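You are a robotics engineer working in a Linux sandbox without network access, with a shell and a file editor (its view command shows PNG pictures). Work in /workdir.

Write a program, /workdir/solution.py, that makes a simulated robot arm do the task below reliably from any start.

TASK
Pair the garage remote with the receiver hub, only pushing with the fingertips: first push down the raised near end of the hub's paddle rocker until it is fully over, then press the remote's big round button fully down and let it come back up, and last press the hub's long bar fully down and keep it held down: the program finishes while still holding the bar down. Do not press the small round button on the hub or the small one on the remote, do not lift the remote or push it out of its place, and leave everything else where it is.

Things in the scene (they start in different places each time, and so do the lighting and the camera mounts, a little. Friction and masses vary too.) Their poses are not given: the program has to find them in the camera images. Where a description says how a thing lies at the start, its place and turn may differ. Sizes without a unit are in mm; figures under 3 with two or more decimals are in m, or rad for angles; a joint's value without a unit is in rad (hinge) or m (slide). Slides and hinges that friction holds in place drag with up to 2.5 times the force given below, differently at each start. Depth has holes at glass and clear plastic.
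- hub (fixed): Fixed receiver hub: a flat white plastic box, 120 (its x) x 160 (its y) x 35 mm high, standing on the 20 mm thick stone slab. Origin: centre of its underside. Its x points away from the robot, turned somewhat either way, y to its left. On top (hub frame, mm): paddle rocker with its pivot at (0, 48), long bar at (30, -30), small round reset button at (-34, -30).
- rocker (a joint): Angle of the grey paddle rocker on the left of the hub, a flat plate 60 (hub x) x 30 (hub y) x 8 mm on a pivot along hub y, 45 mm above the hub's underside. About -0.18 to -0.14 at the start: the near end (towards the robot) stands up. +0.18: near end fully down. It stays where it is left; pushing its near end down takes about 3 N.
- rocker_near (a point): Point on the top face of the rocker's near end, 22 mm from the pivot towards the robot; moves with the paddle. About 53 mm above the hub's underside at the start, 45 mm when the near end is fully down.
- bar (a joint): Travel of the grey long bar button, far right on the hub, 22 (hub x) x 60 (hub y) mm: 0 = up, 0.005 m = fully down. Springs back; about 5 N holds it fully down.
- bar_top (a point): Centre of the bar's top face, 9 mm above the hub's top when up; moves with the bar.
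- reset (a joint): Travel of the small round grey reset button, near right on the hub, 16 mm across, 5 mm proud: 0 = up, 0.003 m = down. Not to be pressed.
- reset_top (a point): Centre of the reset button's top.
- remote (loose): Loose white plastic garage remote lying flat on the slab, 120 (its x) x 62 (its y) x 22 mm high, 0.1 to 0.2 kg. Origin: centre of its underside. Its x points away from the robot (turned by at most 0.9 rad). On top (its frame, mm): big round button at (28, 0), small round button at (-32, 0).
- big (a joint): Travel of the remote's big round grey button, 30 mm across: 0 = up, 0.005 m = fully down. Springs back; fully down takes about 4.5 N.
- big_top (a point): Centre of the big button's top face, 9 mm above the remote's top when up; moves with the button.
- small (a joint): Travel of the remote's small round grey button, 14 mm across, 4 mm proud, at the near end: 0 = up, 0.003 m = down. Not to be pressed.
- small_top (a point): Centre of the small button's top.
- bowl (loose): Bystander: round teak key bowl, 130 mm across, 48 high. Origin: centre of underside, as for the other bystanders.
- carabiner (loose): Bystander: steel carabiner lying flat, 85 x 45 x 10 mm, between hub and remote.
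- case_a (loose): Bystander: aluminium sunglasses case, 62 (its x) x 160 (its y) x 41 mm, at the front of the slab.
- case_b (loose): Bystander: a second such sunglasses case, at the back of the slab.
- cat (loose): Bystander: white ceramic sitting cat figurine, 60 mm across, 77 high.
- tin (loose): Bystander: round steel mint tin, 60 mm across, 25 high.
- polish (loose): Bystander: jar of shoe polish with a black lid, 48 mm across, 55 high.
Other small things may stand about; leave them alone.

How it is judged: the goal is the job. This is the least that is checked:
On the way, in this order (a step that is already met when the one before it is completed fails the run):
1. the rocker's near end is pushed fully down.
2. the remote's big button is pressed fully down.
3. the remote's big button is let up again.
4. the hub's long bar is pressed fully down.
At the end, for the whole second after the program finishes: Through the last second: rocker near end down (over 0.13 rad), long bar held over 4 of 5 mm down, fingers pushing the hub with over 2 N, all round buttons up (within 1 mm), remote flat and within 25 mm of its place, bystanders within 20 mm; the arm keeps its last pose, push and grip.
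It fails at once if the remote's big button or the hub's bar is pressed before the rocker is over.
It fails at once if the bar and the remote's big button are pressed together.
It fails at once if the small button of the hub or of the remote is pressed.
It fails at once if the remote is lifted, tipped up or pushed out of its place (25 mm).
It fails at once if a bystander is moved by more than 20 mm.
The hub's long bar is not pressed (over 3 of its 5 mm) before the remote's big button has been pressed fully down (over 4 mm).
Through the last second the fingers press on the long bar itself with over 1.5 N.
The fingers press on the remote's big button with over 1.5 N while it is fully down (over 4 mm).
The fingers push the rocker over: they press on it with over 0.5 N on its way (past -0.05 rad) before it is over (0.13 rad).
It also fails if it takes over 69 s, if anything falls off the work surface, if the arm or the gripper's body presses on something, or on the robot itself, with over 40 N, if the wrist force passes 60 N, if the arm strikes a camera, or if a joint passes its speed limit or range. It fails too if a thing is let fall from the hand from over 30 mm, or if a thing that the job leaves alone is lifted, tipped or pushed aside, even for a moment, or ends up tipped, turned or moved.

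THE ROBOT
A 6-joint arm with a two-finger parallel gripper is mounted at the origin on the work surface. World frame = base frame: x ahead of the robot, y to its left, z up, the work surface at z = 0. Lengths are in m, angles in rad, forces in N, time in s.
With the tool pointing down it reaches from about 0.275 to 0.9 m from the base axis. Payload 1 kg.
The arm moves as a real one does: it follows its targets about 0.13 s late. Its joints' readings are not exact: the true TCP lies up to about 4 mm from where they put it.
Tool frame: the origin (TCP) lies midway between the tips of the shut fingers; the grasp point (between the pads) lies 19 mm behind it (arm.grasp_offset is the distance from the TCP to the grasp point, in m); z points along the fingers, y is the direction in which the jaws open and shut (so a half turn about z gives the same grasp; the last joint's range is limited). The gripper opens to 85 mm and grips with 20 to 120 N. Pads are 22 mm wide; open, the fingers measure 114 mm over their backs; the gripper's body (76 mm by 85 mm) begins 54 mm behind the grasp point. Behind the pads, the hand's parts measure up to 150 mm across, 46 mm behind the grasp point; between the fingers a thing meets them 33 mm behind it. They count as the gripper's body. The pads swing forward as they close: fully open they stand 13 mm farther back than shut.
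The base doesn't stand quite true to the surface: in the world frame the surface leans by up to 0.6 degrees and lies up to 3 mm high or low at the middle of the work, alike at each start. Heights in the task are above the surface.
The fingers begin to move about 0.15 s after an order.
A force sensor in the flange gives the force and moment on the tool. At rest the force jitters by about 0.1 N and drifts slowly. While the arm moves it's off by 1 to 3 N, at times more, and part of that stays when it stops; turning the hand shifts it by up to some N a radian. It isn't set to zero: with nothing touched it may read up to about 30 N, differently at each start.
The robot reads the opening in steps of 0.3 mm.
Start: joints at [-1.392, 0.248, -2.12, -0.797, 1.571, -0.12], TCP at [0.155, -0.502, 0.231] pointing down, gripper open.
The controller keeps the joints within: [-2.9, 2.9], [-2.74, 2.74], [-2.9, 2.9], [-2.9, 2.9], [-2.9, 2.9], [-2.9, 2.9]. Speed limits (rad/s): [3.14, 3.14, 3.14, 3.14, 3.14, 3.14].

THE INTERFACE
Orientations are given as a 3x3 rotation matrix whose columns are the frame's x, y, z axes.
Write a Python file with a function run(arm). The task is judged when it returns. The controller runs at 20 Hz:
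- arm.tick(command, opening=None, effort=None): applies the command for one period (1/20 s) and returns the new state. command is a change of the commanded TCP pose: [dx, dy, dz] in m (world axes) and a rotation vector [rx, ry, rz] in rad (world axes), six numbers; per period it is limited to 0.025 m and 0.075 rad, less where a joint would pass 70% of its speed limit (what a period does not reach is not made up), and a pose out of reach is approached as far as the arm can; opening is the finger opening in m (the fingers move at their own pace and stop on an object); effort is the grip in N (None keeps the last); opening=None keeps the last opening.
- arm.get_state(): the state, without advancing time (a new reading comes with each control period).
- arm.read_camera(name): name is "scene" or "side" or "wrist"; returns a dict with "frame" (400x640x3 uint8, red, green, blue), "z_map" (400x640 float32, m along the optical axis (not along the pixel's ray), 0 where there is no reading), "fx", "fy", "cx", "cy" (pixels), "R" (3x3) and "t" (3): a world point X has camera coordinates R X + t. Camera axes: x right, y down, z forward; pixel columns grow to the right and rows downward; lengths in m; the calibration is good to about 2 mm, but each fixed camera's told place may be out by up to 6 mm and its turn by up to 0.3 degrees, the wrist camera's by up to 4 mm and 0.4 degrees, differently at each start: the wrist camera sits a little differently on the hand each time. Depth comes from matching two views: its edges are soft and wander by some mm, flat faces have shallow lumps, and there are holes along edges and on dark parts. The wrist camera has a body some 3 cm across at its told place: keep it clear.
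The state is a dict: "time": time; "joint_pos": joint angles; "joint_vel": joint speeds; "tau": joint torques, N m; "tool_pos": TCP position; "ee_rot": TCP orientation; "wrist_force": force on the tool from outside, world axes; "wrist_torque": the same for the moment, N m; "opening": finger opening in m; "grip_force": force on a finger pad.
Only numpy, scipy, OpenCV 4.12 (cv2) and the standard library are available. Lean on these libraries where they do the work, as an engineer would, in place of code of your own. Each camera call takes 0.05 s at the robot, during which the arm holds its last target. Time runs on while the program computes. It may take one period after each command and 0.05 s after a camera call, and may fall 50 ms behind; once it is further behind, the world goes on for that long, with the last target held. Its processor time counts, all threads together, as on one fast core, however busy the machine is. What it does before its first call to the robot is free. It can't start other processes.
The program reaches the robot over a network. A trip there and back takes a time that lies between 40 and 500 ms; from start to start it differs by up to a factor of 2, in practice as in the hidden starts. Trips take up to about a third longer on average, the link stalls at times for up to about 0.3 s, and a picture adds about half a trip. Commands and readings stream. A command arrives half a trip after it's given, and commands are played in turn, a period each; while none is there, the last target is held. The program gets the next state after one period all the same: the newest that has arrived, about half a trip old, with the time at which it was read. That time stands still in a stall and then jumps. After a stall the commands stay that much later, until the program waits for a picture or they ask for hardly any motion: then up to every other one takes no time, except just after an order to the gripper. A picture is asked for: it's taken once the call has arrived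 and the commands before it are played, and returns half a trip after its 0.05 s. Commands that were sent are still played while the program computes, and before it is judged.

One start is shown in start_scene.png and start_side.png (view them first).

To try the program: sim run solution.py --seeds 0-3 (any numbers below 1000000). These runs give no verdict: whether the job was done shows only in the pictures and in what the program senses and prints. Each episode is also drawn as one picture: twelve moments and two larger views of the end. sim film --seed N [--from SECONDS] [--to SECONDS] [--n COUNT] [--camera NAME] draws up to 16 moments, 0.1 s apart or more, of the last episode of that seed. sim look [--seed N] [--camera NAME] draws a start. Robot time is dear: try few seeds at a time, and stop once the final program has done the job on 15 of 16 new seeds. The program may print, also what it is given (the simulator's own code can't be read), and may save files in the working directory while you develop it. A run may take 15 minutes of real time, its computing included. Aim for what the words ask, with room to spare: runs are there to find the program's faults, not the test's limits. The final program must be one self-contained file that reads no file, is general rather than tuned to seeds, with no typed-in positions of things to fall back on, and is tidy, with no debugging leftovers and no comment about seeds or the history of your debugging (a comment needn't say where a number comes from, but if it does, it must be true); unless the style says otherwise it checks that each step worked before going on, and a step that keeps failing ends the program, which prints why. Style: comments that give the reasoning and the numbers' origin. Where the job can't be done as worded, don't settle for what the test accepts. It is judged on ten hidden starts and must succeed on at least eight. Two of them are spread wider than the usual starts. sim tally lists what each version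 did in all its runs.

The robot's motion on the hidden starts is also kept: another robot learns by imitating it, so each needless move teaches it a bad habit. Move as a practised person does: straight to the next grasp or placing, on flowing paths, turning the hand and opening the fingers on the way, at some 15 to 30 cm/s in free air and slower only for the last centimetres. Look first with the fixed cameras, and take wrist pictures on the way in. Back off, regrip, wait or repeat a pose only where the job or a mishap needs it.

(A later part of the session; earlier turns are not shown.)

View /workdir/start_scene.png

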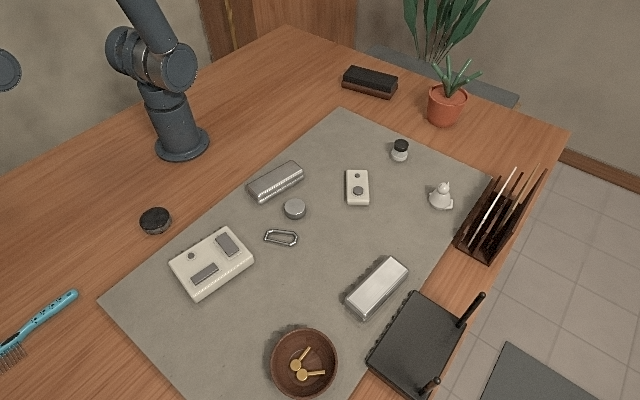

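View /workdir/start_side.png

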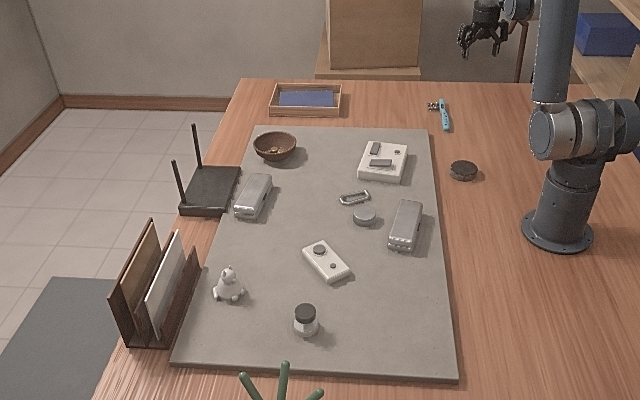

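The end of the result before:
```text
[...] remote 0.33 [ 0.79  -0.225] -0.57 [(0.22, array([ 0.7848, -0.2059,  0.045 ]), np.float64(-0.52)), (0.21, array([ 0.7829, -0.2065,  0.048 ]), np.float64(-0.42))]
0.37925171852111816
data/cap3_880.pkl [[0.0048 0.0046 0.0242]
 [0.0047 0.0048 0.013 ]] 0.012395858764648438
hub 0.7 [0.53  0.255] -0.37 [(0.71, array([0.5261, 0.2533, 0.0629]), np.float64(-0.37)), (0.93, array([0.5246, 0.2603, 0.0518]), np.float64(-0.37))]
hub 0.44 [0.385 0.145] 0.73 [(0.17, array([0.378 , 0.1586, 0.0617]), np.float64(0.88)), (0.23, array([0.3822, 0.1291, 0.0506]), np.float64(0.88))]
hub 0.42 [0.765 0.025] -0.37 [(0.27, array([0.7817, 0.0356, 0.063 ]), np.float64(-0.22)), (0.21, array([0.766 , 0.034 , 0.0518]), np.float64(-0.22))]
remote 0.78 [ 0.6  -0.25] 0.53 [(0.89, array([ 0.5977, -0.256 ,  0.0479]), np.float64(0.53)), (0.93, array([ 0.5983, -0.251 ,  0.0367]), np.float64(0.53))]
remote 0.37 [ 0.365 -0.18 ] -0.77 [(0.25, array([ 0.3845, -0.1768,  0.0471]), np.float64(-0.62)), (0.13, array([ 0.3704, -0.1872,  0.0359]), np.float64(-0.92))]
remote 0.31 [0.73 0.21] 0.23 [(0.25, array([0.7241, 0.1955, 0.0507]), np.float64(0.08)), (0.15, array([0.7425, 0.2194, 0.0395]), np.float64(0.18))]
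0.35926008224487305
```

```bash
cd /workdir; sed -i '/print(box.name/d' perc.py; cp perc.py exp.py; cat >> exp.py <<'E'

import pickle, os
def run(arm):
    log=[]; shots={}
    s=arm.get_state()
    V=[View(arm.read_camera(n)) for n in('scene','side')];S=[fit_slab(v) for v in V]
    hub=locate(HUB,V,S); rem=locate(REMOTE,V,S); print(hub,rem)
    st={'p':s['tool_pos'].copy(),'R':Rotation.from_matrix(s['ee_rot']),'tag':''}
    def tick(p,R=None):
        R=st['R'] if R is None else R
        s=arm.tick(np.r_[p-st['p'],(R*st['R'].inv()).as_rotvec()],opening=0.0,effort=40)
        st['p']=p.copy();st['R']=R; log.append((st['tag'],p.copy(),s)); return s
    def move(goal,R=None,v=0.2):
        p0=st['p'].copy();R0=st['R'];w=np.zeros(3) if R is None else (R*R0.inv()).as_rotvec()
        n=int(max(np.linalg.norm(goal-p0)/v*1.2,0.6)*20)
        for i in range(1,n+1):
            u=i/n;u=u*u*(3-2*u); tick(p0+(goal-p0)*u,Rotation.from_rotvec(w*u)*R0)
    def hold(n):
        for i in range(n): s=tick(st['p'])
        return s
    c,sn=np.cos(hub.yaw),np.sin(hub.yaw)
    R=Rotation.from_matrix([[c,sn,0],[sn,-c,0],[0,0,-1]])
    def look(box,pose,at,name):
        move(at,R); shots[name+'0']=arm.read_camera('wrist'); s=hold(15); shots[name]=sh=arm.read_camera('wrist'); shots[name+'_s']=s; shots[name+'_g']=(pose.top,pose.yaw)
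        print('offset',s['tool_pos']-st['p'],(Rotation.from_matrix(s['ee_rot'])*R.inv()).as_rotvec())
        for k in (name+'0',name):
            v=View(shots[k]); p=v.points.reshape(-1,3); l=(p[:,:2]-pose.top[:2])@rot2(pose.yaw)
            m=(np.abs(l)<[box.length/2-.008,box.width/2-.008]).all(1)&(np.abs(p[:,2]-pose.top[2])<0.015)
            g=Pose(np.r_[pose.top[:2],np.percentile(p[m,2],35)],pose.yaw)
            r=match_buttons(box,v,g,0.02,np.arange(-.1,.11,.025)); print(k,r)
        return r[1], s['tool_pos']-st['p']
    def press(pt,off,name,F):
        st['tag']='m'
        move(pt+[0,0,0.008]-off); st['tag']=name; s=hold(15); f0=s['wrist_force'][2]
        for i in range(200):
            s=tick(st['p']-[0,0,0.0002])
            if s['wrist_force'][2]-f0>F: break
        hold(20); shots[name+'_p']=arm.read_camera('wrist'); st['tag']='m'; print(name,pt)
    hub,off=look(HUB,hub,hub.point(-0.04,0.03,0.11),'hub')
    press(hub.point(-0.028,0.048,0.019),off,'rocker',13)
    move(st['p']+[0,0,0.09])
    rem,off2=look(REMOTE,rem,rem.point(0.0,0,0.12),'rem')
    press(rem.point(0.028,0,0.009),off2,'big',11)
    move(st['p']+[0,0,0.10]); move(hub.point(0.03,-0.03,0.09))
    press(hub.point(0.03,-0.03,0.009),off,'bar',11)
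    pickle.dump((log,shots),open('/workdir/data/exp%d.pkl'%os.getpid(),'wb'))
E
sim run exp.py --seeds 0-1; ls data pics
```

```text
seed 0: ran (38.31 s, 0.33 s of it while the program computed)
  peaks (forces smoothed over 0.04 s; joint_speed as a share of its limit): {'wrist_N': 25.92, 'joint_speed': 0.24}
  printed:
    Pose(top=array([0.52514155, 0.25771013, 0.05592408]), yaw=np.float64(-0.3707963267948955)) Pose(top=array([ 0.59800008, -0.25339214,  0.04205993]), yaw=np.float64(0.5292036732051053))
    offset [ 0.00075737 -0.0044588   0.0039151 ] [-6.09578379e-03 -1.12033642e-02 -9.88551768e-05]
    hub0 (0.8590363264083862, Pose(top=array([0.52713854, 0.25470812, 0.05576415]), yaw=np.float64(-0.3957963267948955)))
    hub (0.8595502972602844, Pose(top=array([0.52713854, 0.25470812, 0.05576438]), yaw=np.float64(-0.3957963267948955)))
    rocker [0.51980929 0.30979244 0.07476438]
    offset [ 0.0007693  -0.00442117  0.00393057] [-5.94580347e-03 -1.12835646e-02 -3.02846182e-05]
    rem0 (0.8964084386825562, Pose(top=array([ 0.5977882 , -0.25699146,  0.04333744]), yaw=np.float64(0.5292036732051053)))
    rem (0.9003833532333374, Pose(top=array([ 0.5977882 , -0.25699146,  0.04334927]), yaw=np.float64(0.5292036732051053)))
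    big [ 0.62195806 -0.24285577  0.05234927]
    bar [0.54325294 0.21546113 0.06476438]
seed 1: ran (34.85 s, 0.32 s of it while the program computed)
  peaks (forces smoothed over 0.04 s; joint_speed as a share of its limit): {'wrist_N': 24.99, 'joint_speed': 0.23}
  printed:
    Pose(top=array([ 0.5247659 , -0.11289795,  0.05795416]), yaw=np.float64(0.12920367320510498)) Pose(top=array([0.61781047, 0.24232953, 0.04554226]), yaw=np.float64(0.07920367320510496))
    offset [ 0.00080095 -0.00448225  0.00397839] [ 9.25239542e-06 -1.30470184e-02 -4.72424655e-05]
    hub0 (0.8165252208709717, Pose(top=array([ 0.52230628, -0.11725114,  0.05698266]), yaw=np.float64(0.12920367320510495)))
    hub (0.8126923441886902, Pose(top=array([ 0.52230628, -0.11725114,  0.05698323]), yaw=np.float64(0.12920367320510495)))
    rocker [ 0.48835513 -0.07325888  0.07598323]
    offset [ 0.00070425 -0.00441323  0.00393049] [ 5.85464092e-05 -1.27374453e-02 -2.69770445e-05]
    rem0 (0.8818135857582092, Pose(top=array([0.61781047, 0.24232953, 0.04537041]), yaw=np.float64(0.07920367320510494)))
    rem (0.8750420808792114, Pose(top=array([0.61888646, 0.24141178, 0.04543909]), yaw=np.float64(0.07920367320510494)))
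    big [0.64679868 0.24362717 0.05443909]
    bar [ 0.55592156 -0.14313575  0.06598323]
seed 0 drawn, picture: /workdir/pics/film_6_0.png
seed 1 drawn, picture: /workdir/pics/film_6_1.png
2 run
data:
cap0_881.pkl
cap1_879.pkl
cap2_882.pkl
cap3_880.pkl
exp1513.pkl
exp1515.pkl

pics:
film_6_0.png
film_6_1.png
```

```bash
cd /workdir; cat > t2.py <<'E'
import pickle,glob,numpy as np,cv2
np.set_printoptions(precision=2,suppress=True,linewidth=150)
ims=[]
for f in sorted(glob.glob('data/exp*')):
    log,sh=pickle.load(open(f,'rb'))
    ims.append(np.vstack([sh[k]['frame'][...,::-1] for k in('hub','rem','rocker_p','bar_p')]))
    print(f)
    for tag in('rocker','big','bar'):
        L=[l for l in log if l[0]==tag];f0=L[14][2]['wrist_force']
        print(tag)
        for i,(t,p,s) in enumerate(L):
            if i%3==0: print(i,'%.2f cmd %.2f'%(s['time'],p[2]*1e3),s['tool_pos']*1e3,s['wrist_force']-f0,s['opening'])
cv2.imwrite('a.png',np.hstack(ims))
E
python3 t2.py
```

View /workdir/a.png

View /workdir/pics/film_6_0.png

```text
data/exp1513.pkl
rocker
0 7.96 cmd 78.85 [512.2  304.68 109.65] [-0.16  0.49 -0.19] 0.0
3 8.12 cmd 78.85 [516.54 307.87  84.51] [-0.06  0.52 -0.83] 0.0
6 8.27 cmd 78.85 [519.4  309.61  82.44] [0.08 0.42 0.13] 0.0
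9 8.42 cmd 78.85 [519.78 309.82  82.72] [-0.3   0.14  0.02] 0.0
12 8.56 cmd 78.85 [520.   309.92  82.94] [0.2  0.32 0.08] 0.0
15 8.71 cmd 78.65 [520.03 309.93  82.97] [0.15 0.   0.09] 0.0
18 8.87 cmd 78.05 [520.13 309.99  83.06] [ 0.02  0.31 -0.11] 0.0
21 9.00 cmd 77.45 [520.28 310.05  83.21] [-0.07  0.04  0.12] 0.0
24 9.16 cmd 76.85 [520.23 310.03  82.47] [ 0.18  0.3  -0.  ] 0.0
27 9.32 cmd 76.25 [520.21 310.02  81.62] [0.12 0.21 0.16] 0.0
30 9.45 cmd 75.65 [520.21 310.03  81.04] [0.14 0.28 0.06] 0.0
33 9.61 cmd 75.05 [520.22 310.02  80.37] [ 0.4  -0.03  0.2 ] 0.0
36 9.76 cmd 74.45 [520.29 310.07  79.94] [ 0.18 -0.3   0.16] 0.0
39 9.91 cmd 73.85 [519.98 309.93  79.13] [ 0.03 -0.09  0.34] 0.0
42 10.07 cmd 73.25 [519.89 309.88  78.44] [ 0.1  -0.11  0.43] 0.0
45 10.21 cmd 72.65 [519.85 309.84  77.84] [0.17 0.24 0.2 ] 0.0
48 10.36 cmd 72.05 [519.82 309.85  77.23] [ 0.35 -0.25  0.5 ] 0.0
51 10.51 cmd 71.45 [519.81 309.83  76.61] [0.32 0.42 0.37] 0.0
54 10.66 cmd 70.85 [519.79 309.83  76.  ] [ 0.73 -0.04  0.42] 0.0
57 10.81 cmd 70.25 [519.8  309.83  75.41] [0.14 0.18 0.62] 0.0
60 10.96 cmd 69.65 [519.8  309.84  74.81] [0.38 0.45 0.1 ] 0.0
63 11.10 cmd 69.05 [519.82 309.79  74.23] [ 0.19 -0.04  0.04] 0.0
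66 11.26 cmd 68.45 [519.9  309.84  73.84] [-1.47 -0.64  2.02] 0.0
69 11.40 cmd 67.85 [519.93 309.92  73.6 ] [-3.49 -1.33  4.74] 0.0
72 11.56 cmd 67.25 [519.7  309.98  72.61] [-3.5  -0.85  4.69] 0.0
75 11.72 cmd 66.65 [519.51 310.07  71.74] [-3.49 -0.67  4.62] 0.0
78 11.86 cmd 66.05 [519.42 310.12  71.07] [-3.68 -0.44  4.74] 0.0
81 12.01 cmd 65.45 [519.29 310.16  70.4 ] [-3.91 -0.67  4.15] -0.0
84 12.16 cmd 64.85 [519.35 310.22  69.88] [-4.21  0.13  4.54] -0.0
87 12.31 cmd 64.25 [519.33 310.25  69.34] [-5.26  0.15  5.31] -0.0
90 12.47 cmd 63.65 [519.28 310.27  68.71] [-5.63  0.43  5.78] -0.0
93 12.61 cmd 63.05 [519.24 310.3   68.13] [-5.44  0.3   5.78] -0.0
96 12.77 cmd 62.45 [519.2  310.31  67.45] [-5.41  0.35  5.71] -0.0
99 12.91 cmd 61.85 [519.17 310.34  66.85] [-5.36  0.17  5.5 ] -0.0
102 13.06 cmd 61.25 [519.16 310.35  66.24] [-5.06  0.2   5.42] -0.0
105 13.20 cmd 60.65 [519.14 310.34  65.64] [-5.12  0.39  5.63] -0.0
108 13.36 cmd 60.05 [519.19 310.42  65.34] [-7.96 -0.77  8.63] -0.0
111 13.51 cmd 59.45 [519.28 310.47  65.23] [-10.77  -1.85  12.25] -0.0
114 13.66 cmd 59.25 [519.35 310.52  65.12] [-12.99  -3.31  15.68] 0.0
117 13.81 cmd 59.25 [519.38 310.56  64.98] [-15.63  -4.14  19.11] 0.0
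120 13.96 cmd 59.25 [519.4  310.59  64.98] [-16.33  -4.36  20.25] 0.0
123 14.11 cmd 59.25 [519.39 310.57  64.96] [-16.12  -4.28  20.03] 0.0
126 14.27 cmd 59.25 [519.38 310.59  64.96] [-16.38  -4.54  20.09] 0.0
129 14.41 cmd 59.25 [519.4  310.57  64.97] [-16.25  -4.24  20.03] 0.0
132 14.56 cmd 59.25 [519.38 310.58  64.96] [-16.08  -4.56  20.18] 0.0
big
0 20.90 cmd 56.42 [ 613.07 -248.65   88.49] [-0.48 -0.28 -1.32] 0.0
3 21.05 cmd 56.42 [ 617.41 -244.5    62.57] [-1.03 -0.22 -1.05] 0.0
6 21.21 cmd 56.42 [ 621.24 -243.96   60.2 ] [-0.33 -0.25  0.94] 0.0
9 21.35 cmd 56.42 [ 621.79 -243.4    60.27] [-0.93  0.06 -0.04] 0.0
12 21.50 cmd 56.42 [ 622.16 -243.12   60.55] [-0.6   0.37 -0.46] 0.0
15 21.65 cmd 56.22 [ 622.33 -243.04   60.68] [-0.22  0.59 -0.26] 0.0
18 21.80 cmd 55.62 [ 622.38 -243.05   60.76] [ 0.03  0.33 -0.14] 0.0
21 21.95 cmd 55.02 [ 622.51 -243.15   60.87] [-0.39  0.22 -0.01] 0.0
24 22.10 cmd 54.42 [ 622.5  -243.14   60.41] [-0.64  0.01  0.37] 0.0
27 22.26 cmd 53.82 [ 622.35 -243.09   59.36] [-0.53  0.08 -0.01] 0.0
30 22.40 cmd 53.22 [ 622.26 -243.05   58.6 ] [-0.56  0.37  0.14] 0.0
33 22.56 cmd 52.62 [ 622.22 -243.02   57.88] [-0.21 -0.15  0.09] 0.0
36 22.71 cmd 52.02 [ 622.2  -243.02   57.24] [ 0.07  0.02 -0.01] 0.0
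39 22.86 cmd 51.42 [ 622.16 -243.     56.61] [0.03 0.37 0.02] 0.0
42 23.00 cmd 50.82 [ 622.14 -242.95   56.02] [-0.38 -0.23  0.39] 0.0
45 23.15 cmd 50.22 [ 622.1  -242.98   55.39] [-0.25 -0.15  0.12] 0.0
48 23.31 cmd 49.62 [ 622.04 -242.92   54.74] [-0.55  0.21  0.26] 0.0
51 23.44 cmd 49.02 [ 621.87 -242.83   54.02] [-0.62  0.28  0.14] 0.0
54 23.60 cmd 48.42 [ 621.85 -242.85   53.39] [-0.15 -0.13  0.23] 0.0
57 23.75 cmd 47.82 [ 621.82 -242.81   52.78] [-0.87 -0.2   0.19] 0.0
60 23.90 cmd 47.22 [ 621.84 -242.81   52.31] [-1.28  0.23  1.42] 0.0
63 24.06 cmd 46.62 [ 621.91 -242.85   51.79] [-1.18  0.01  1.14] 0.0
66 24.06 cmd 46.02 [ 621.91 -242.85   51.79] [-1.18  0.01  1.14] 0.0
69 24.35 cmd 45.42 [ 621.91 -242.85   50.86] [-0.62 -0.04  2.15] 0.0
72 24.49 cmd 44.82 [ 621.9  -242.86   50.75] [-0.67 -0.12  2.42] 0.0
75 24.65 cmd 44.22 [ 621.92 -242.86   50.19] [-1.23  0.28  3.07] 0.0
78 24.81 cmd 43.62 [ 621.9  -242.87   49.56] [-1.59  0.51  3.3 ] 0.0
81 24.95 cmd 43.02 [ 621.93 -242.87   49.03] [-1.11  0.21  3.42] 0.0
84 25.10 cmd 42.42 [ 621.93 -242.84   48.43] [-1.29  0.07  3.79] 0.0
87 25.25 cmd 41.82 [ 621.93 -242.83   47.84] [-0.89 -0.2   4.12] 0.0
90 25.39 cmd 41.22 [ 621.93 -242.86   47.28] [-0.9   0.13  4.6 ] 0.0
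93 25.56 cmd 40.62 [ 622.13 -242.96   47.21] [-3.37  1.28  8.2 ] 0.0
96 25.70 cmd 40.02 [ 622.37 -243.12   47.16] [-4.01  1.27 10.44] 0.0
99 25.85 cmd 39.82 [ 622.77 -243.38   47.13] [-4.37  1.49 11.61] -0.0
102 26.00 cmd 39.82 [ 623.18 -243.6    47.13] [-4.63  1.74 13.16] -0.0
105 26.15 cmd 39.82 [ 623.55 -243.83   47.08] [-4.88  1.39 14.22] -0.0
108 26.30 cmd 39.82 [ 623.78 -243.96   47.07] [-5.29  1.88 14.44] -0.0
111 26.46 cmd 39.82 [ 623.79 -243.96   47.07] [-5.56  1.82 14.8 ] -0.0
114 26.60 cmd 39.82 [ 623.8  -243.96   47.08] [-5.6   1.56 14.58] -0.0
117 26.74 cmd 39.82 [ 623.79 -243.95   47.07] [-5.5   1.77 14.56] -0.0
bar
0 31.20 cmd 68.85 [545.79 211.79 141.35] [0.25 0.42 1.65] 0.0
3 31.35 cmd 68.85 [545.28 213.03 116.72] [-0.01  0.01  0.65] 0.0
6 31.50 cmd 68.85 [544.39 214.34  89.3 ] [-1.02  0.61  0.47] 0.0
9 31.66 cmd 68.85 [543.28 214.97  73.3 ] [-0.03  0.39 -0.45] 0.0
12 31.81 cmd 68.85 [544.38 215.64  73.66] [-0.08  0.39  1.08] 0.0
15 31.95 cmd 68.65 [543.76 215.55  73.3 ] [-0.05  0.26  0.45] 0.0
18 32.09 cmd 68.05 [543.55 215.52  73.18] [0.3  0.13 0.24] 0.0
21 32.25 cmd 67.45 [543.55 215.51  72.91] [0.38 0.18 0.23] 0.0
24 32.41 cmd 66.85 [543.31 215.46  71.94] [0.02 0.82 0.65] 0.0
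27 32.55 cmd 66.25 [543.26 215.45  71.31] [-0.03  0.08  0.31] 0.0
30 32.71 cmd 65.65 [543.27 215.45  70.66] [-0.06  0.17  0.5 ] 0.0
33 32.85 cmd 65.05 [543.26 215.44  70.08] [-0.77 -0.09  0.8 ] 0.0
36 33.00 cmd 64.45 [543.26 215.46  69.47] [-0.5   0.09  1.23] 0.0
39 33.16 cmd 63.85 [543.26 215.44  68.84] [0.04 0.55 0.77] 0.0
42 33.30 cmd 63.25 [543.24 215.46  68.27] [0.02 0.36 0.7 ] 0.0
45 33.45 cmd 62.65 [543.26 215.45  67.69] [-0.07  0.59  0.84] 0.0
48 33.60 cmd 62.05 [543.25 215.43  67.07] [0.25 0.11 0.39] 0.0
51 33.76 cmd 61.45 [543.25 215.44  66.44] [-0.1   0.51  0.39] 0.0
54 33.89 cmd 60.85 [543.22 215.44  65.88] [-0.05  0.    1.01] 0.0
57 34.06 cmd 60.25 [543.23 215.44  65.23] [0.24 0.07 0.72] 0.0
60 34.20 cmd 59.65 [543.29 215.48  64.82] [-0.95 -0.04  1.92] -0.0
63 34.36 cmd 59.05 [543.27 215.47  64.18] [-0.59 -0.18  2.35] -0.0
66 34.50 cmd 58.45 [543.28 215.46  63.62] [-1.09 -0.34  3.07] -0.0
69 34.65 cmd 57.85 [543.27 215.48  63.  ] [-1.17 -0.24  3.67] -0.0
72 34.81 cmd 57.25 [543.32 215.46  62.41] [-1.13 -0.2   3.9 ] -0.0
75 34.95 cmd 56.65 [543.31 215.46  61.83] [-1.31 -0.45  4.02] -0.0
78 35.10 cmd 56.05 [543.32 215.48  61.24] [-1.22 -0.28  4.44] -0.0
81 35.26 cmd 55.45 [543.31 215.48  60.6 ] [-1.72 -0.69  4.79] -0.0
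84 35.41 cmd 54.85 [543.34 215.48  60.02] [-1.96 -0.49  5.14] -0.0
87 35.55 cmd 54.25 [543.36 215.51  59.7 ] [-4.49 -1.41  9.03] -0.0
90 35.70 cmd 53.85 [543.42 215.52  59.63] [-7.97 -2.54 13.14] 0.0
93 35.85 cmd 53.85 [543.45 215.57  59.55] [-11.47  -3.56  17.66] 0.0
96 36.00 cmd 53.85 [543.49 215.56  59.52] [-12.86  -3.97  19.52] 0.0
99 36.15 cmd 53.85 [543.48 215.55  59.51] [-13.    -3.98  19.44] 0.0
102 36.30 cmd 53.85 [543.47 215.56  59.51] [-12.82  -3.81  19.35] 0.0
105 36.45 cmd 53.85 [543.49 215.57  59.52] [-12.72  -4.02  19.33] 0.0
108 36.60 cmd 53.85 [543.48 215.57  59.52] [-12.67  -3.84  19.34] 0.0
data/exp1515.pkl
rocker
0 5.75 cmd 80.00 [488.09 -79.03 107.72] [ 0.91  1.43 -0.77] 0.0
3 5.90 cmd 80.00 [488.47 -74.19  86.23] [-0.08  0.76 -1.15] 0.0
6 6.05 cmd 80.00 [489.54 -73.53  84.33] [ 0.62 -0.14  0.48] 0.0
9 6.20 cmd 80.00 [489.02 -73.35  84.31] [0.02 0.22 0.22] 0.0
12 6.34 cmd 80.00 [488.73 -73.25  84.23] [-0.23  0.25 -0.05] 0.0
15 6.50 cmd 79.80 [488.55 -73.21  84.18] [ 0.1  -0.05  0.03] 0.0
18 6.65 cmd 79.20 [488.48 -73.19  84.16] [0.14 0.18 0.  ] 0.0
21 6.80 cmd 78.60 [488.48 -73.19  83.8 ] [ 0.27  0.2  -0.36] 0.0
24 6.95 cmd 78.00 [488.36 -73.23  83.03] [0.54 0.42 0.11] 0.0
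27 7.10 cmd 77.40 [488.34 -73.25  82.38] [ 0.67 -0.1   0.14] 0.0
30 7.25 cmd 76.80 [488.31 -73.27  81.74] [ 0.26 -0.17  0.18] 0.0
33 7.40 cmd 76.20 [488.31 -73.28  81.16] [ 0.58 -0.33  0.34] 0.0
36 7.54 cmd 75.60 [488.33 -73.15  80.59] [-0.01 -0.1   0.35] 0.0
39 7.70 cmd 75.00 [488.34 -73.14  79.95] [ 0.59 -0.28  0.4 ] 0.0
42 7.85 cmd 74.40 [488.34 -73.15  79.35] [0.42 0.1  0.55] 0.0
45 8.00 cmd 73.80 [488.32 -73.14  78.73] [ 0.74 -0.17  0.82] 0.0
48 8.15 cmd 73.20 [488.33 -73.13  78.15] [ 0.76 -0.1   0.83] 0.0
51 8.30 cmd 72.60 [488.32 -73.13  77.55] [ 0.44 -0.1   0.83] 0.0
54 8.45 cmd 72.00 [488.33 -73.13  76.94] [0.64 0.04 0.26] 0.0
57 8.60 cmd 71.40 [488.32 -73.14  76.35] [0.2  0.25 0.38] 0.0
60 8.75 cmd 70.80 [488.32 -73.13  75.74] [ 0.47 -0.02  0.57] 0.0
63 8.90 cmd 70.20 [488.32 -73.14  75.14] [0.2  0.03 0.74] 0.0
66 9.05 cmd 69.60 [488.33 -73.13  74.54] [0.47 0.01 0.29] 0.0
69 9.20 cmd 69.00 [488.33 -73.13  73.96] [ 0.52 -0.08  0.57] 0.0
72 9.35 cmd 68.40 [488.39 -73.15  73.5 ] [-0.69  0.25  2.22] 0.0
75 9.50 cmd 67.80 [488.44 -73.2   73.26] [-3.03  0.9   6.16] -0.0
78 9.65 cmd 67.20 [488.22 -73.21  72.5 ] [-3.15  0.69  6.32] -0.0
81 9.80 cmd 66.60 [488.03 -73.23  71.77] [-3.96  0.61  6.62] -0.0
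84 9.95 cmd 66.00 [487.87 -73.25  71.07] [-4.26  0.58  5.82] -0.0
87 10.10 cmd 65.40 [487.73 -73.26  70.37] [-4.08  0.54  5.74] -0.0
90 10.25 cmd 64.80 [487.61 -73.29  69.7 ] [-4.04  0.24  5.84] -0.0
93 10.40 cmd 64.20 [487.47 -73.28  69.01] [-4.26  0.46  6.05] 0.0
96 10.55 cmd 63.60 [487.42 -73.3   68.47] [-5.    0.66  7.2 ] 0.0
99 10.70 cmd 63.00 [487.39 -73.32  67.9 ] [-5.42  0.57  7.5 ] 0.0
102 10.85 cmd 62.40 [487.32 -73.33  67.25] [-5.5   0.79  7.47] -0.0
105 10.99 cmd 61.80 [487.27 -73.32  66.63] [-5.05  0.45  7.07] -0.0
108 11.15 cmd 61.20 [487.23 -73.35  65.97] [-5.23  0.47  6.52] -0.0
111 11.29 cmd 60.60 [487.21 -73.35  65.38] [-5.11  0.11  6.74] -0.0
114 11.45 cmd 60.00 [487.23 -73.35  64.78] [-5.88  0.35  8.14] -0.0
117 11.60 cmd 59.40 [487.29 -73.4   64.64] [-8.97  1.23 12.6 ] -0.0
120 11.75 cmd 59.20 [487.31 -73.41  64.49] [-11.36   1.8   16.55] -0.0
123 11.90 cmd 59.20 [487.36 -73.43  64.38] [-13.73   2.09  20.02] -0.0
126 12.05 cmd 59.20 [487.36 -73.41  64.37] [-14.     1.87  20.23] -0.0
129 12.20 cmd 59.20 [487.37 -73.43  64.37] [-13.82   2.08  19.89] -0.0
132 12.35 cmd 59.20 [487.37 -73.43  64.38] [-13.77   1.77  20.24] -0.0
135 12.50 cmd 59.20 [487.35 -73.44  64.37] [-13.75   2.06  20.05] -0.0
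138 12.65 cmd 59.20 [487.36 -73.43  64.37] [-13.83   2.06  20.35] -0.0
big
0 17.42 cmd 58.51 [638.3  243.43  83.77] [-0.18 -0.23 -1.36] 0.0
3 17.57 cmd 58.51 [642.37 244.54  61.77] [-0.35  0.28 -1.69] 0.0
6 17.72 cmd 58.51 [646.29 245.44  62.75] [ 0.19  0.97 -0.03] 0.0
9 17.87 cmd 58.51 [646.66 244.44  62.49] [ 0.26  0.49 -0.01] 0.0
12 18.02 cmd 58.51 [646.9  243.89  62.52] [-0.68  0.21 -0.45] 0.0
15 18.17 cmd 58.31 [647.06 243.72  62.63] [-0.47 -0.04 -0.1 ] 0.0
18 18.32 cmd 57.71 [647.23 243.69  62.81] [-0.23 -0.05 -0.16] 0.0
21 18.46 cmd 57.11 [647.47 243.75  63.01] [-0.57 -0.35  0.2 ] 0.0
24 18.62 cmd 56.51 [647.4  243.73  62.36] [-0.09  0.16 -0.29] 0.0
27 18.76 cmd 55.91 [647.26 243.69  61.39] [ 0.08 -0.45 -0.16] 0.0
30 18.92 cmd 55.31 [647.17 243.68  60.55] [-0.06 -0.51 -0.05] 0.0
33 19.07 cmd 54.71 [647.12 243.64  59.85] [-0.06 -0.62 -0.11] 0.0
36 19.22 cmd 54.11 [647.1  243.65  59.23] [ 0.02 -0.63  0.03] 0.0
39 19.37 cmd 53.51 [647.09 243.63  58.6 ] [ 0.25 -0.51 -0.18] 0.0
42 19.52 cmd 52.91 [647.05 243.64  57.97] [ 0.12 -0.53 -0.06] 0.0
45 19.67 cmd 52.31 [647.03 243.64  57.36] [-0.37 -0.28 -0.05] 0.0
48 19.82 cmd 51.71 [646.92 243.59  56.72] [-0.23 -0.45 -0.11] 0.0
51 19.97 cmd 51.11 [646.8  243.56  56.01] [-0.02 -0.09 -0.11] 0.0
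54 20.12 cmd 50.51 [646.77 243.57  55.41] [-0.42 -0.06 -0.21] 0.0
57 20.27 cmd 49.91 [646.74 243.55  54.77] [-0.12 -0.01 -0.45] 0.0
60 20.42 cmd 49.31 [646.69 243.54  54.13] [ 0.06  0.17 -0.57] 0.0
63 20.57 cmd 48.71 [646.66 243.54  53.53] [ 0.02 -0.4  -0.2 ] 0.0
66 20.72 cmd 48.11 [646.65 243.53  52.91] [-0.71 -0.75  1.31] 0.0
69 20.87 cmd 47.51 [646.81 243.58  52.61] [-0.75 -0.93  1.37] 0.0
72 21.02 cmd 46.91 [646.81 243.6   52.01] [-0.63 -0.65  1.9 ] 0.0
75 21.16 cmd 46.31 [646.83 243.59  51.44] [-0.46 -0.62  1.97] 0.0
78 21.32 cmd 45.71 [646.81 243.6   50.78] [-0.75 -0.51  2.75] 0.0
81 21.47 cmd 45.11 [646.84 243.59  50.2 ] [-0.69 -0.31  2.98] 0.0
84 21.62 cmd 44.51 [646.85 243.6   49.61] [-0.65 -0.09  3.58] 0.0
87 21.77 cmd 43.91 [646.83 243.6   49.  ] [-0.45 -0.12  4.  ] 0.0
90 21.91 cmd 43.31 [646.86 243.59  48.47] [-0.7  -0.2   4.13] 0.0
93 22.07 cmd 42.71 [646.86 243.6   47.86] [-1.13 -0.27  6.16] 0.0
96 22.22 cmd 42.11 [647.09 243.67  47.83] [-2.85 -0.77  7.92] 0.0
99 22.37 cmd 41.51 [647.52 243.84  47.79] [-3.05 -0.73  9.  ] 0.0
102 22.52 cmd 40.91 [647.95 243.96  47.78] [-3.57 -1.16 10.44] 0.0
105 22.67 cmd 40.51 [648.39 244.07  47.78] [-3.87 -0.99 11.58] 0.0
108 22.82 cmd 40.51 [648.77 244.19  47.72] [-4.03 -1.11 13.02] 0.0
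111 22.97 cmd 40.51 [648.93 244.25  47.74] [-4.2  -0.75 13.12] 0.0
114 23.12 cmd 40.51 [648.94 244.24  47.75] [-3.94 -0.88 13.29] 0.0
117 23.27 cmd 40.51 [648.93 244.24  47.72] [-4.1  -0.79 13.28] 0.0
120 23.42 cmd 40.51 [648.93 244.25  47.74] [-4.07 -0.83 13.34] 0.0
123 23.57 cmd 40.51 [648.92 244.25  47.72] [-4.32 -0.77 13.15] 0.0
bar
0 27.51 cmd 70.00 [ 555.99 -146.52   94.61] [-0.39 -0.56  0.46] 0.0
3 27.66 cmd 70.00 [ 554.97 -145.23   76.76] [-0.75 -0.77 -1.28] 0.0
6 27.81 cmd 70.00 [ 556.38 -144.48   75.35] [-0.72  0.03  0.6 ] 0.0
9 27.96 cmd 70.00 [ 556.39 -143.72   75.03] [-0.53  0.22  0.38] 0.0
12 28.10 cmd 70.00 [ 556.13 -143.32   74.5 ] [-0.03 -0.13  0.23] 0.0
15 28.26 cmd 69.80 [ 555.98 -143.15   74.15] [-0.42 -0.25 -0.03] 0.0
18 28.41 cmd 69.20 [ 555.9  -143.09   73.99] [ 0.08 -0.39 -0.17] 0.0
21 28.56 cmd 68.60 [ 555.96 -143.1    73.6 ] [-0.15 -0.61 -0.15] 0.0
24 28.71 cmd 68.00 [ 555.92 -143.09   72.93] [-0.37 -0.3  -0.44] 0.0
27 28.85 cmd 67.40 [ 555.94 -143.09   72.38] [-0.31 -0.3  -0.41] 0.0
30 29.01 cmd 66.80 [ 555.94 -143.1    71.75] [-0.07  0.19 -0.04] 0.0
33 29.16 cmd 66.20 [ 555.91 -143.09   71.14] [ 0.11  0.39 -0.38] 0.0
36 29.31 cmd 65.60 [ 555.77 -143.04   70.45] [-0.57 -0.14  0.12] 0.0
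39 29.46 cmd 65.00 [ 555.77 -143.04   69.85] [-0.32 -0.13  0.14] 0.0
42 29.61 cmd 64.40 [ 555.78 -143.04   69.25] [-0.19 -0.12  0.31] 0.0
45 29.76 cmd 63.80 [ 555.77 -143.04   68.65] [-0.62 -0.35 -0.14] 0.0
48 29.91 cmd 63.20 [ 555.76 -143.05   68.04] [-0.31 -0.34 -0.02] 0.0
51 30.06 cmd 62.60 [ 555.77 -143.01   67.43] [-0.6  -0.36  0.36] 0.0
54 30.21 cmd 62.00 [ 555.76 -143.05   66.85] [-0.64  0.06 -0.2 ] 0.0
57 30.36 cmd 61.40 [ 555.77 -143.02   66.25] [-0.54  0.24 -0.01] 0.0
60 30.51 cmd 60.80 [ 555.75 -143.02   65.64] [-0.1   0.25 -0.07] 0.0
63 30.65 cmd 60.20 [ 555.77 -143.02   65.08] [-0.31  0.39  0.36] 0.0
66 30.81 cmd 59.60 [ 555.77 -143.02   64.57] [-1.52  0.52  1.65] 0.0
69 30.96 cmd 59.00 [ 555.78 -143.03   63.99] [-1.27  0.46  1.61] 0.0
72 31.11 cmd 58.40 [ 555.78 -143.02   63.38] [-1.61  0.55  1.81] 0.0
75 31.26 cmd 57.80 [ 555.78 -143.02   62.77] [-2.02  0.34  2.76] 0.0
78 31.41 cmd 57.20 [ 555.78 -143.04   62.17] [-1.84 -0.07  3.22] 0.0
81 31.56 cmd 56.60 [ 555.81 -143.04   61.6 ] [-2.09  0.14  3.79] 0.0
84 31.70 cmd 56.00 [ 555.81 -143.04   61.03] [-2.79  0.23  4.06] 0.0
87 31.86 cmd 55.40 [ 555.82 -143.04   60.39] [-3.13  0.29  4.46] 0.0
90 32.01 cmd 54.80 [ 555.82 -143.03   59.8 ] [-2.7   0.64  4.79] 0.0
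93 32.15 cmd 54.20 [ 555.86 -143.05   59.52] [-5.39  1.49  8.87] 0.0
96 32.30 cmd 53.80 [ 555.89 -143.06   59.43] [-8.89  2.5  13.24] 0.0
99 32.46 cmd 53.80 [ 555.94 -143.08   59.35] [-12.55   4.14  18.09] 0.0
102 32.61 cmd 53.80 [ 555.96 -143.09   59.34] [-13.15   4.27  18.97] 0.0
105 32.76 cmd 53.80 [ 555.96 -143.09   59.34] [-13.16   4.28  18.93] 0.0
108 32.91 cmd 53.80 [ 555.94 -143.1    59.34] [-13.14   4.26  18.88] 0.0
111 33.06 cmd 53.80 [ 555.95 -143.09   59.33] [-13.04   4.1   18.94] 0.0
114 33.21 cmd 53.80 [ 555.94 -143.09   59.32] [-13.08   4.38  18.95] 0.0
```

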